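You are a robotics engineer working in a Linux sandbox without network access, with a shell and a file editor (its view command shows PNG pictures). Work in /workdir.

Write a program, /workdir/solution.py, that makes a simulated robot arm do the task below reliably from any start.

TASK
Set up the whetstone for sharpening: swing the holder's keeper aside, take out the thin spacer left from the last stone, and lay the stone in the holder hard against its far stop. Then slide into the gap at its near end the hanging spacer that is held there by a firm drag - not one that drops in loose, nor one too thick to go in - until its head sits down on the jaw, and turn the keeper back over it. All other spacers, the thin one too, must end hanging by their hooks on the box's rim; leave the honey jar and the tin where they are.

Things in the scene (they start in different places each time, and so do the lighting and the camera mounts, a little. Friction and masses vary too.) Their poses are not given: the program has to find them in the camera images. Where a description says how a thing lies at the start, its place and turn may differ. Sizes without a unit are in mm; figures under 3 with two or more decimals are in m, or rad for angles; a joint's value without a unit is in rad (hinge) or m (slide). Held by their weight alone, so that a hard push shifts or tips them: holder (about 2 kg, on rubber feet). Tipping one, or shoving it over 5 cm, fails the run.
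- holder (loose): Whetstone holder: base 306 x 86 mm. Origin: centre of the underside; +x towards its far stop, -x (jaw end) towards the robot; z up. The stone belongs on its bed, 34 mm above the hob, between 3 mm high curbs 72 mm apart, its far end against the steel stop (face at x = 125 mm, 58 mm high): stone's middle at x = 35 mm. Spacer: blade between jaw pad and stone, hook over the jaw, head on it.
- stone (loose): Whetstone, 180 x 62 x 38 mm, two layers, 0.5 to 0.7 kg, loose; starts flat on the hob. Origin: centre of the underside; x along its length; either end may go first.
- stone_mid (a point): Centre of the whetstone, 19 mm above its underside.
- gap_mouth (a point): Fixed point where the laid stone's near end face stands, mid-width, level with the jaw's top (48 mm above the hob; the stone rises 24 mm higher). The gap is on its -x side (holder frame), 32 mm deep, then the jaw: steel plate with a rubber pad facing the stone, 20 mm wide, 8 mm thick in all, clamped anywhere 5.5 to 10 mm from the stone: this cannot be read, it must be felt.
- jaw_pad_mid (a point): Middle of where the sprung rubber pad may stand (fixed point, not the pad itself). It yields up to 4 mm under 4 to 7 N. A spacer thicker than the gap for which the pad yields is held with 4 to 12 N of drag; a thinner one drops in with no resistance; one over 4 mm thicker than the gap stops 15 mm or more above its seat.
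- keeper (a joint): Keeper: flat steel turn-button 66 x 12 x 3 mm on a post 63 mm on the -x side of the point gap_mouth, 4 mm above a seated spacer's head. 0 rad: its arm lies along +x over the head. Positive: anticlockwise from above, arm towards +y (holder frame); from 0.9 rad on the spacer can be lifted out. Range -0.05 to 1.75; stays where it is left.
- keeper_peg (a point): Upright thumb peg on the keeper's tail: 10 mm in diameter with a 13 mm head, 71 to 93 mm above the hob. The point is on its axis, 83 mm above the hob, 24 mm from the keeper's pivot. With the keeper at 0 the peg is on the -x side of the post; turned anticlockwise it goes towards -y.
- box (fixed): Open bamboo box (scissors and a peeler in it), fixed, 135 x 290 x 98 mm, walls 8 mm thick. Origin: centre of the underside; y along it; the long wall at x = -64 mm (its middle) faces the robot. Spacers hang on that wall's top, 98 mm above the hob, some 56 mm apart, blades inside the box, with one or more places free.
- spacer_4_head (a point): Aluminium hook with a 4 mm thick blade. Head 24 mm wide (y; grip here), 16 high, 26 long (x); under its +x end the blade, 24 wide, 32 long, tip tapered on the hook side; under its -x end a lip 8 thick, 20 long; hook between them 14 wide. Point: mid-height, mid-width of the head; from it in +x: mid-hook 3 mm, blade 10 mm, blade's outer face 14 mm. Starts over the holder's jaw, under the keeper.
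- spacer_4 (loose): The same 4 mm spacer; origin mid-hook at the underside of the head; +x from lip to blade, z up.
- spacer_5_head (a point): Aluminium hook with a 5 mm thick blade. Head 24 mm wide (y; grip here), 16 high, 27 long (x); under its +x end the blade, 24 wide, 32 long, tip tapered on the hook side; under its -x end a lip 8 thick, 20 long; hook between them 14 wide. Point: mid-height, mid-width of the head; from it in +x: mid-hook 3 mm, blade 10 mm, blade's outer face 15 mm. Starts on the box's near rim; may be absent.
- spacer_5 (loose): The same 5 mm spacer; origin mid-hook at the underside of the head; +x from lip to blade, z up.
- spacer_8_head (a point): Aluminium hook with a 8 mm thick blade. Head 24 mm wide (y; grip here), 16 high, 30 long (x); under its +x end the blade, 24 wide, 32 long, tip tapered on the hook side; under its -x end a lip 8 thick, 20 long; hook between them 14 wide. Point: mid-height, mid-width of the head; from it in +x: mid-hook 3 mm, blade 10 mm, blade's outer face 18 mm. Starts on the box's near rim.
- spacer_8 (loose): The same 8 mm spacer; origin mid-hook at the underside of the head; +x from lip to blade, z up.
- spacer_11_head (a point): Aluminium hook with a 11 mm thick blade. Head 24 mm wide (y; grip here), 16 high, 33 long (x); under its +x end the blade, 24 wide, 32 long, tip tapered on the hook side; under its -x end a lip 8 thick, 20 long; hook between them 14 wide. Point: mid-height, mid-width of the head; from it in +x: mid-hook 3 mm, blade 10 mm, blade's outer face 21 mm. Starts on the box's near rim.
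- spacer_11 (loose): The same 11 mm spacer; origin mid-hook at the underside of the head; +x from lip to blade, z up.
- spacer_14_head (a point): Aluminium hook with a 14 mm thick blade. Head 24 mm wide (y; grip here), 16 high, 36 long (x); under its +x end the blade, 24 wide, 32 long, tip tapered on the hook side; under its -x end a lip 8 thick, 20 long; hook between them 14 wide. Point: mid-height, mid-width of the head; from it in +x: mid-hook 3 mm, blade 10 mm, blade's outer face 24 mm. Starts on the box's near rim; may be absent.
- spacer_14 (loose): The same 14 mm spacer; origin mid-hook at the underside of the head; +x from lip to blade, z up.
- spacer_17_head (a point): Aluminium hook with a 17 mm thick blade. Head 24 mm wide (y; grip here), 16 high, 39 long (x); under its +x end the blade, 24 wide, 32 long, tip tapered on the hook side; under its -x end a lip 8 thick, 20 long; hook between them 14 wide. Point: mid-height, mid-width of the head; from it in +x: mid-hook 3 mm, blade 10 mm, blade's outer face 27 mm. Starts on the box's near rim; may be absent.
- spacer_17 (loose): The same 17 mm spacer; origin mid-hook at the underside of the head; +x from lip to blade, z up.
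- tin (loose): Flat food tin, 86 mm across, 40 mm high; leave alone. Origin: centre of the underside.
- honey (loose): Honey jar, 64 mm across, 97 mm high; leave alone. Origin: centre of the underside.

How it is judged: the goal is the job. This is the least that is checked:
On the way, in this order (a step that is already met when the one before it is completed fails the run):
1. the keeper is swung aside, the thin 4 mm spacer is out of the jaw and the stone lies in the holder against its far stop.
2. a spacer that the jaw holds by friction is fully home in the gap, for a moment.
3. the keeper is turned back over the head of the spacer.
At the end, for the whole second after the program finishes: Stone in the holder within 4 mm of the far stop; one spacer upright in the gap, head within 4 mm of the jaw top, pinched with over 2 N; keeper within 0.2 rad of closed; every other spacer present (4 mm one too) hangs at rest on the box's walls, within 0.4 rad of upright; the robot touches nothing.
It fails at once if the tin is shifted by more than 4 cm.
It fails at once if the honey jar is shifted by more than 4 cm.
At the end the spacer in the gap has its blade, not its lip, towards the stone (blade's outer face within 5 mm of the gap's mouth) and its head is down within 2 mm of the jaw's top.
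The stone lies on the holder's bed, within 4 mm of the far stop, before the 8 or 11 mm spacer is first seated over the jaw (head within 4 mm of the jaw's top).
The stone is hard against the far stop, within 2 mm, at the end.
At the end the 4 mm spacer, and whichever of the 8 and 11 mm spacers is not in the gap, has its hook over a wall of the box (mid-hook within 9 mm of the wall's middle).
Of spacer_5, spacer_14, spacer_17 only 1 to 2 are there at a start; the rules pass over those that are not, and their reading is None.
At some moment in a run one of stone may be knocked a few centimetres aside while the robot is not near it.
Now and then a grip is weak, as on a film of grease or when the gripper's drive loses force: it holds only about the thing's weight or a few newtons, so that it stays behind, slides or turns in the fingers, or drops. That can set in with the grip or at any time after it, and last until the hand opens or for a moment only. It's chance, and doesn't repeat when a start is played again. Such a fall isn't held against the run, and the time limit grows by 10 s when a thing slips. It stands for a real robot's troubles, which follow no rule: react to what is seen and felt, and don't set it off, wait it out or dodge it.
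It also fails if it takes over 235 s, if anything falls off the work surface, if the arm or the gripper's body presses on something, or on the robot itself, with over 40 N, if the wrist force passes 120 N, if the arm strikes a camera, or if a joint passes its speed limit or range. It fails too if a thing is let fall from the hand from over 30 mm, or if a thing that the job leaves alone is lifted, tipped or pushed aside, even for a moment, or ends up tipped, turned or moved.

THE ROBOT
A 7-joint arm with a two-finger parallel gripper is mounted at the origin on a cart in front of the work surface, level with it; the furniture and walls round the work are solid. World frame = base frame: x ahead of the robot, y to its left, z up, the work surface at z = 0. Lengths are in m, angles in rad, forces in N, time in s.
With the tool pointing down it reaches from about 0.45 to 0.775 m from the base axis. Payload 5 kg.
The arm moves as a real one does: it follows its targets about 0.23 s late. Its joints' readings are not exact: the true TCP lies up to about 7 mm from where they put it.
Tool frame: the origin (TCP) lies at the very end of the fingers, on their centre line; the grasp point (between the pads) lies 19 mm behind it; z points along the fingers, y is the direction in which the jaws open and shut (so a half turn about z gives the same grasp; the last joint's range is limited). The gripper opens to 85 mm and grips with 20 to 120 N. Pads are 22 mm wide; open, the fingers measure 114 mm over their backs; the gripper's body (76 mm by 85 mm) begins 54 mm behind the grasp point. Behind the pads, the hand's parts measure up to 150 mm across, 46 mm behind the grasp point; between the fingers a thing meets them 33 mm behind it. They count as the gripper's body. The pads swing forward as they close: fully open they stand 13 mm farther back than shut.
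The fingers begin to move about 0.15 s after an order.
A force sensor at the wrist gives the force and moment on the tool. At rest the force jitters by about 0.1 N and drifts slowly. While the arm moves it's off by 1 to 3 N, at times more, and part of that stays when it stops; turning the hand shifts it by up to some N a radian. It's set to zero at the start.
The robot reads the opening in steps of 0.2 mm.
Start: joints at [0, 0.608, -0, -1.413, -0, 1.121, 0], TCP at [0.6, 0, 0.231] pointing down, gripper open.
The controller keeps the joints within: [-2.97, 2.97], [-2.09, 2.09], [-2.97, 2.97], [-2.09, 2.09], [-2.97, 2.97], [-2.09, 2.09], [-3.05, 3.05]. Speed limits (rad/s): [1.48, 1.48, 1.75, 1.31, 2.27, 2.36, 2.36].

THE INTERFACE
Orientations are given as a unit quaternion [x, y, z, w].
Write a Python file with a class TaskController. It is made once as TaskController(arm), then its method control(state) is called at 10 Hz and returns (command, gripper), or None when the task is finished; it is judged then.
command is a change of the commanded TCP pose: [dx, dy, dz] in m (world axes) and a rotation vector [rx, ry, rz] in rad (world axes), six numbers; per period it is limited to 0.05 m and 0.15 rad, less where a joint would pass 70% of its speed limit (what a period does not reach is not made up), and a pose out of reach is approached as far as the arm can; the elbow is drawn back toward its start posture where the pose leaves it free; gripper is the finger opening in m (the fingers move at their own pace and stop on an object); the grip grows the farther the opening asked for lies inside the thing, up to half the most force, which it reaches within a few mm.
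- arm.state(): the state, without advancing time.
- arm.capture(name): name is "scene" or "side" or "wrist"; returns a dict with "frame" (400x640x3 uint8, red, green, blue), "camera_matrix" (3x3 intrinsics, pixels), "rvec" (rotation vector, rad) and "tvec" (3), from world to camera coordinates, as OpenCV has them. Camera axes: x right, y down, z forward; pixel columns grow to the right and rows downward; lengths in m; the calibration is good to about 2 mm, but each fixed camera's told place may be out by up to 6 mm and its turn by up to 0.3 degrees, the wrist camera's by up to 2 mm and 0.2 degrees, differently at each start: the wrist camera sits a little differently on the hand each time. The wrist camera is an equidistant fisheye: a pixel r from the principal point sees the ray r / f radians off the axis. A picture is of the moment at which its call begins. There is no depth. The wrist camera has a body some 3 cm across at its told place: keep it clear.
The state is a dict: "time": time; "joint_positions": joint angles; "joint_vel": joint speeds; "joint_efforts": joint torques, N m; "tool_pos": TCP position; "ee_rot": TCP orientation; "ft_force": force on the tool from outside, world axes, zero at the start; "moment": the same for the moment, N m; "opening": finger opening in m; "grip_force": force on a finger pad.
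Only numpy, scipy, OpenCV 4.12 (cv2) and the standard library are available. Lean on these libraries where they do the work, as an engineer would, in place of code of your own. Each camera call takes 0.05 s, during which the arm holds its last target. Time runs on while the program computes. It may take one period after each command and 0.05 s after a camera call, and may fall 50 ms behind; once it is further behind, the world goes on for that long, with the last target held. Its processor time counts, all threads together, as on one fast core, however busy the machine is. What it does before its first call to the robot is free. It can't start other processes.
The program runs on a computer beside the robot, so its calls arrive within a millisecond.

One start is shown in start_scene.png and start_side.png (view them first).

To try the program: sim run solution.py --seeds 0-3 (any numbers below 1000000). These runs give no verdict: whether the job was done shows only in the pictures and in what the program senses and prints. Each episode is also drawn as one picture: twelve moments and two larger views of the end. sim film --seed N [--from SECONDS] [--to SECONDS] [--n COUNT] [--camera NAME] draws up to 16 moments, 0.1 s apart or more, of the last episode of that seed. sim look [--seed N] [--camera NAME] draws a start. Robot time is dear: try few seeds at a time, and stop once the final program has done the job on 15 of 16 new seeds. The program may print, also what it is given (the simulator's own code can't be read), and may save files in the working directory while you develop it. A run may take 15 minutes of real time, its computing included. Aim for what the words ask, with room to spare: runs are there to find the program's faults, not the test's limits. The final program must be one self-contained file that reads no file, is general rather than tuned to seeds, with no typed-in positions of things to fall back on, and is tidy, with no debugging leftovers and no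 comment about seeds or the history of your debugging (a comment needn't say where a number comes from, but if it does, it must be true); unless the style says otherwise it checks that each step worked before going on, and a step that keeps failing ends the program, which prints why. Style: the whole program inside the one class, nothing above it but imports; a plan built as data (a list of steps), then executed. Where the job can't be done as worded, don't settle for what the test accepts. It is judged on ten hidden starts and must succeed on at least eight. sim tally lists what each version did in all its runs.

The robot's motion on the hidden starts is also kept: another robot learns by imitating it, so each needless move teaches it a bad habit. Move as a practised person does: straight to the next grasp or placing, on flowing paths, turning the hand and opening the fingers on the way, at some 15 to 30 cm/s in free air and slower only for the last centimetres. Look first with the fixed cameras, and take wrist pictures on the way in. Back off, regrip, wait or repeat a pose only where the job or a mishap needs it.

```bash
cd /workdir; ls -la; sim --help; nproc; python3 -V
```

View /workdir/start_scene.png

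View /workdir/start_side.png

```text
total 716
drwxr-xr-x  3 agent agent   4096 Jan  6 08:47 .
drwxr-xr-x 23 root  root    4096 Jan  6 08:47 ..
drwxr-xr-x  2 agent agent   4096 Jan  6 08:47 pics
-rw-r--r--  1 agent agent 319616 Jan  1  1970 start_scene.png
-rw-r--r--  1 agent agent 393282 Jan  1  1970 start_side.png
usage: sim [-h] {run,look,film,tally} ...

positional arguments:
  {run,look,film,tally}

options:
  -h, --help            show this help message and exit
4
Python 3.13.15
```

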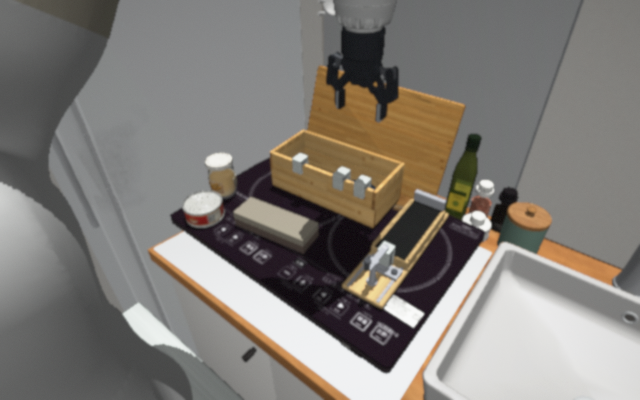

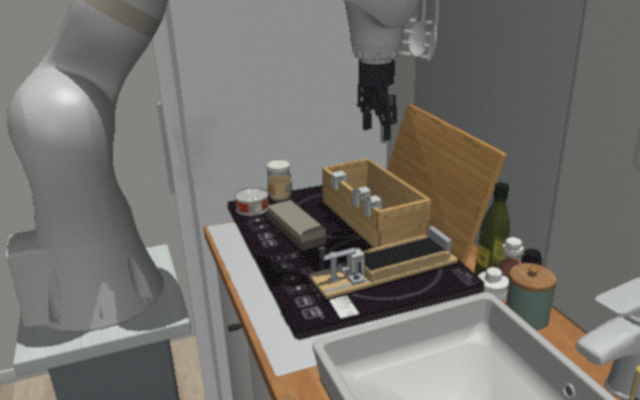

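```bash
cd /workdir; for c in run look film tally; do sim $c --help; done; ls pics; python3 -c "import cv2,scipy,numpy;print(cv2.__version__,scipy.__version__,numpy.__version__)"; pip list 2>/dev/null
```

```text
usage: sim run [-h] [--seeds SEEDS] [--film] program

positional arguments:
  program

options:
  -h, --help     show this help message and exit
  --seeds SEEDS
  --film
usage: sim look [-h] [--seed SEED] [--camera CAMERA]

options:
  -h, --help       show this help message and exit
  --seed SEED
  --camera CAMERA
usage: sim film [-h] [--seed SEED] [--from START] [--to STOP] [--n N]
                [--camera CAMERA]

options:
  -h, --help       show this help message and exit
  --seed SEED
  --from START
  --to STOP
  --n N
  --camera CAMERA
usage: sim tally [-h] [program]

positional arguments:
  program

options:
  -h, --help  show this help message and exit
4.12.0 1.16.1 2.3.5
```

```bash
cd /workdir; mkdir -p d; cat > probe0.py <<'E'
import numpy as np, pickle, os, time
class TaskController:
    def __init__(s, arm):
        s.arm=arm
    def control(s, st):
        d={n:s.arm.capture(n) for n in ("scene","side","wrist")}
        d['state']=st
        n=len([f for f in os.listdir('d') if f.startswith('s0_')])
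        pickle.dump(d,open(f'd/s0_{time.time():.3f}.pkl','wb'))
        print(st)
        for k in ("scene","side","wrist"): print(k,{a:b for a,b in d[k].items() if a!='frame'})
        return None
E
time sim run probe0.py --seeds 0-5; ls d pics
```

```text
seed 0: ran (1.45 s)
  peaks (forces smoothed over 0.04 s; joint_speed as a share of its limit): {'wrist_N': 0.02, 'joint_speed': 0.0}
  printed:
    {'time': 0.0, 'joint_positions': array([-2.83650127e-06,  6.07798681e-01,  5.64401030e-06, -1.41319853e+00,
           -7.59976503e-09,  1.12059131e+00,  5.23201979e-06]), 'joint_vel': array([-0.00067553, -0.00050363, -0.00070486, -0.00019888,  0.00024721,
            0.00131275,  0.00017437]), 'joint_efforts': array([-3.90273572e-02, -5.81555296e+01, -5.81936550e-01,  2.39409866e+01,
           -6.52474243e-01, -8.93982725e-03,  3.97100881e-02]), 'tool_pos': array([5.99991063e-01, 1.49069735e-06, 2.31322415e-01]), 'ee_rot': array([ 1.00000000e+00, -1.71600630e-06,  2.06856670e-06, -1.60812526e-06]), 'ft_force': array([0., 0., 0.]), 'moment': array([-0.00266473, -0.00172365, -0.00400818]), 'grip_force': 0.0, 'opening': 0.08547}
    scene {'camera_matrix': array([[397.58151133,   0.        , 322.31171719],
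           [  0.        , 397.58151133, 193.9987065 ],
           [  0.        ,   0.        ,   1.        ]]), 'rvec': array([ 2.05103269, -0.93757491,  0.4306326 ]), 'tvec': array([-0.30510451,  0.31143876,  0.58243756])}
    side {'camera_matrix': array([[583.28204608,   0.        , 323.76254754],
           [  0.        , 583.28204608, 198.10937827],
           [  0.        ,   0.        ,   1.        ]]), 'rvec': array([ 1.98472589, -0.42152957,  0.23482926]), 'tvec': array([-0.44787459,  0.18946437,  1.14872154])}
    wrist {'camera_matrix': array([[309.70691629,   0.        , 322.76146965],
           [  0.        , 309.70691629, 203.25299314],
           [  0.        ,   0.        ,   1.        ]]), 'rvec': array([-2.05085633,  2.0513962 ,  0.32484738]), 'tvec': array([0.0144318 , 0.53037962, 0.56690776])}
seed 1: ran (1.45 s)
  peaks (forces smoothed over 0.04 s; joint_speed as a share of its limit): {'wrist_N': 0.02, 'joint_speed': 0.0}
  printed:
    {'time': 0.0, 'joint_positions': array([ 5.54077205e-07,  6.07801788e-01,  9.15547342e-07, -1.41320191e+00,
            9.50196987e-07,  1.12060027e+00, -1.46970619e-06]), 'joint_vel': array([-0.00056864, -0.00023218,  0.00068967,  0.00043345,  0.00033896,
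            0.00075793,  0.00038378]), 'joint_efforts': array([-3.32351042e-02, -5.81124297e+01, -5.61216875e-01,  2.39922922e+01,
           -6.14081432e-01,  7.61353984e-03,  3.90352601e-02]), 'tool_pos': array([5.99986380e-01, 1.10679710e-06, 2.31319336e-01]), 'ee_rot': array([ 1.00000000e+00,  1.18094426e-06, -5.65669173e-06, -6.89178043e-07]), 'ft_force': array([0., 0., 0.]), 'moment': array([ 0.00395531, -0.00904958,  0.00267741]), 'grip_force': 0.0, 'opening': 0.08547}
    scene {'camera_matrix': array([[397.58151133,   0.        , 322.31171719],
           [  0.        , 397.58151133, 193.9987065 ],
           [  0.        ,   0.        ,   1.        ]]), 'rvec': array([ 2.05585337, -0.91801203,  0.45567757]), 'tvec': array([-0.31470737,  0.32564421,  0.55918548])}
    side {'camera_matrix': array([[583.28204608,   0.        , 323.76254754],
           [  0.        , 583.28204608, 198.10937827],
           [  0.        ,   0.        ,   1.        ]]), 'rvec': array([ 2.02271851, -0.40704876,  0.23254266]), 'tvec': array([-0.4567162 ,  0.16847373,  1.15836567])}
    wrist {'camera_matrix': array([[309.70691629,   0.        , 322.76146965],
           [  0.        , 309.70691629, 203.25299314],
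           [  0.        ,   0.        ,   1.        ]]), 'rvec': array([-2.05085633,  2.0513962 ,  0.32484738]), 'tvec': array([0.01443005, 0.53037909, 0.5669091 ])}
seed 2: ran (1.45 s)
  peaks (forces smoothed over 0.04 s; joint_speed as a share of its limit): {'wrist_N': 0.02, 'joint_speed': 0.0}
  printed:
    {'time': 0.0, 'joint_positions': array([ 5.11778976e-06,  6.07801904e-01,  3.09623023e-06, -1.41319885e+00,
           -2.73867104e-06,  1.12060299e+00,  7.89911469e-07]), 'joint_vel': array([ 5.11050906e-04,  5.94524647e-05,  3.38522341e-04, -7.31750642e-04,
            2.48732678e-04,  3.84969619e-04,  1.57831821e-04]), 'joint_efforts': array([-3.98048952e-02, -5.81519905e+01, -6.25633029e-01,  2.39405165e+01,
           -6.40666575e-01, -6.01470088e-03, -6.90922833e-03]), 'tool_pos': array([5.99986999e-01, 4.08486583e-06, 2.31320368e-01]), 'ee_rot': array([ 1.00000000e+00,  4.03065885e-06, -5.54540685e-06,  3.48845702e-07]), 'ft_force': array([0., 0., 0.]), 'moment': array([ 0.00099613,  0.00519689, -0.00283042]), 'grip_force': 0.0, 'opening': 0.08547}
    scene {'camera_matrix': array([[397.58151133,   0.        , 322.31171719],
           [  0.        , 397.58151133, 193.9987065 ],
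           [  0.        ,   0.        ,   1.        ]]), 'rvec': array([ 2.07191789, -0.91581177,  0.45425023]), 'tvec': array([-0.31670445,  0.30348986,  0.58937153])}
    side {'camera_matrix': array([[583.28204608,   0.        , 323.76254754],
           [  0.        , 583.28204608, 198.10937827],
           [  0.        ,   0.        ,   1.        ]]), 'rvec': array([ 1.98331849, -0.40274427,  0.23118525]), 'tvec': array([-0.45765416,  0.21054579,  1.15311378])}
    wrist {'camera_matrix': array([[309.70691629,   0.        , 322.76146965],
           [  0.        , 309.70691629, 203.25299314],
           [  0.        ,   0.        ,   1.        ]]), 'rvec': array([-2.05085633,  2.0513962 ,  0.32484738]), 'tvec': array([0.01442904, 0.53037802, 0.56691001])}
seed 3: ran (1.45 s)
  peaks (forces smoothed over 0.04 s; joint_speed as a share of its limit): {'wrist_N': 0.02, 'joint_speed': 0.0}
  printed:
    {'time': 0.0, 'joint_positions': array([ 1.82933339e-06,  6.07801294e-01, -2.90259365e-07, -1.41319923e+00,
            5.51355588e-06,  1.12059849e+00,  1.85905733e-06]), 'joint_vel': array([ 1.29513058e-04,  2.03711133e-04, -2.43758797e-04, -5.61566024e-04,
           -1.05390760e-04, -2.41634675e-04,  6.25123097e-05]), 'joint_efforts': array([ 3.95270033e-03, -5.81335854e+01, -6.03131065e-01,  2.39011555e+01,
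           -6.41787093e-01,  1.90015413e-02,  4.80303859e-02]), 'tool_pos': array([5.99988245e-01, 2.41956528e-06, 2.31320595e-01]), 'ee_rot': array([ 1.00000000e+00, -1.33360237e-06, -3.17969259e-06, -2.39920780e-06]), 'ft_force': array([0., 0., 0.]), 'moment': array([-0.00263243, -0.00365956, -0.0055961 ]), 'grip_force': 0.0, 'opening': 0.08547}
    scene {'camera_matrix': array([[397.58151133,   0.        , 322.31171719],
           [  0.        , 397.58151133, 193.9987065 ],
           [  0.        ,   0.        ,   1.        ]]), 'rvec': array([ 2.08371637, -0.8591917 ,  0.45822665]), 'tvec': array([-0.31541479,  0.31016257,  0.58276589])}
    side {'camera_matrix': array([[583.28204608,   0.        , 323.76254754],
           [  0.        , 583.28204608, 198.10937827],
           [  0.        ,   0.        ,   1.        ]]), 'rvec': array([ 2.0098596 , -0.37391123,  0.26929586]), 'tvec': array([-0.46163766,  0.163191  ,  1.1582885 ])}
    wrist {'camera_matrix': array([[309.70691629,   0.        , 322.76146965],
           [  0.        , 309.70691629, 203.25299314],
           [  0.        ,   0.        ,   1.        ]]), 'rvec': array([-2.05085633,  2.0513962 ,  0.32484738]), 'tvec': array([0.01443108, 0.53037859, 0.56690847])}
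seed 4: ran (1.45 s)
  peaks (forces smoothed over 0.04 s; joint_speed as a share of its limit): {'wrist_N': 0.02, 'joint_speed': 0.0}
  printed:
    {'time': 0.0, 'joint_positions': array([ 1.35311909e-06,  6.07801931e-01,  2.13878870e-06, -1.41319651e+00,
            1.65747017e-06,  1.12059826e+00, -5.49868972e-06]), 'joint_vel': array([-1.55926595e-04, -5.25502712e-04, -4.35078627e-04, -2.64904037e-05,
            1.74944991e-04,  5.66870357e-05,  6.06171527e-05]), 'joint_efforts': array([-2.43377608e-02, -5.81868714e+01, -6.18881154e-01,  2.39484205e+01,
           -6.61393756e-01,  5.07253920e-02, -1.73501648e-02]), 'tool_pos': array([5.99989519e-01, 2.46925212e-06, 2.31321192e-01]), 'ee_rot': array([ 1.00000000e+00,  3.94315656e-06, -2.02315844e-06, -1.35685546e-06]), 'ft_force': array([0., 0., 0.]), 'moment': array([ 0.01039429, -0.00746562,  0.01116228]), 'grip_force': 0.0, 'opening': 0.08547}
    scene {'camera_matrix': array([[397.58151133,   0.        , 322.31171719],
           [  0.        , 397.58151133, 193.9987065 ],
           [  0.        ,   0.        ,   1.        ]]), 'rvec': array([ 2.09098876, -0.93680668,  0.45144036]), 'tvec': array([-0.31418931,  0.31964102,  0.58295905])}
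    side {'camera_matrix': array([[583.28204608,   0.        , 323.76254754],
           [  0.        , 583.28204608, 198.10937827],
           [  0.        ,   0.        ,   1.        ]]), 'rvec': array([ 2.00510213, -0.3890815 ,  0.26783224]), 'tvec': array([-0.46947866,  0.18314587,  1.14959819])}
    wrist {'camera_matrix': array([[309.70691629,   0.        , 322.76146965],
           [  0.        , 309.70691629, 203.25299314],
           [  0.        ,   0.        ,   1.        ]]), 'rvec': array([-2.05085633,  2.0513962 ,  0.32484738]), 'tvec': array([0.01442959, 0.53037952, 0.56690934])}
seed 5: ran (1.45 s)
  peaks (forces smoothed over 0.04 s; joint_speed as a share of its limit): {'wrist_N': 0.02, 'joint_speed': 0.0}
  printed:
    {'time': 0.0, 'joint_positions': array([ 2.08476349e-06,  6.07798336e-01,  1.25716504e-06, -1.41320440e+00,
            2.30156451e-06,  1.12059400e+00, -6.52562031e-06]), 'joint_vel': array([-0.00030311, -0.00084884,  0.00012276, -0.00021027,  0.0002168 ,
           -0.00071877, -0.00036317]), 'joint_efforts': array([-6.36091580e-03, -5.81973397e+01, -5.79379446e-01,  2.38813168e+01,
           -6.69171228e-01, -1.67184820e-02,  5.72984906e-02]), 'tool_pos': array([5.99987522e-01, 2.58283718e-06, 2.31320508e-01]), 'ee_rot': array([ 1.00000000e+00,  4.32043823e-06, -2.04004525e-06, -1.39507897e-06]), 'ft_force': array([0., 0., 0.]), 'moment': array([-0.00087844,  0.0023513 ,  0.00376916]), 'grip_force': 0.0, 'opening': 0.08547}
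    scene {'camera_matrix': array([[397.58151133,   0.        , 322.31171719],
           [  0.        , 397.58151133, 193.9987065 ],
           [  0.        ,   0.        ,   1.        ]]), 'rvec': array([ 2.0220858 , -0.93566317,  0.46902281]), 'tvec': array([-0.30272992,  0.34359519,  0.54647193])}
    side {'camera_matrix': array([[583.28204608,   0.        , 323.76254754],
           [  0.        , 583.28204608, 198.10937827],
           [  0.        ,   0.        ,   1.        ]]), 'rvec': array([ 1.99208741, -0.38429803,  0.21465569]), 'tvec': array([-0.44355961,  0.19067381,  1.16176666])}
    wrist {'camera_matrix': array([[309.70691629,   0.        , 322.76146965],
           [  0.        , 309.70691629, 203.25299314],
           [  0.        ,   0.        ,   1.        ]]), 'rvec': array([-2.05085633,  2.0513962 ,  0.32484738]), 'tvec': array([0.01443021, 0.5303782 , 0.56690915])}
6 run
d:
s0_1799225329.271.pkl
s0_1799225329.289.pkl
s0_1799225329.374.pkl
s0_1799225331.317.pkl
s0_1799225337.369.pkl
s0_1799225337.433.pkl

pics:

real	0m27.283s
user	0m0.046s
sys	0m0.012s
```

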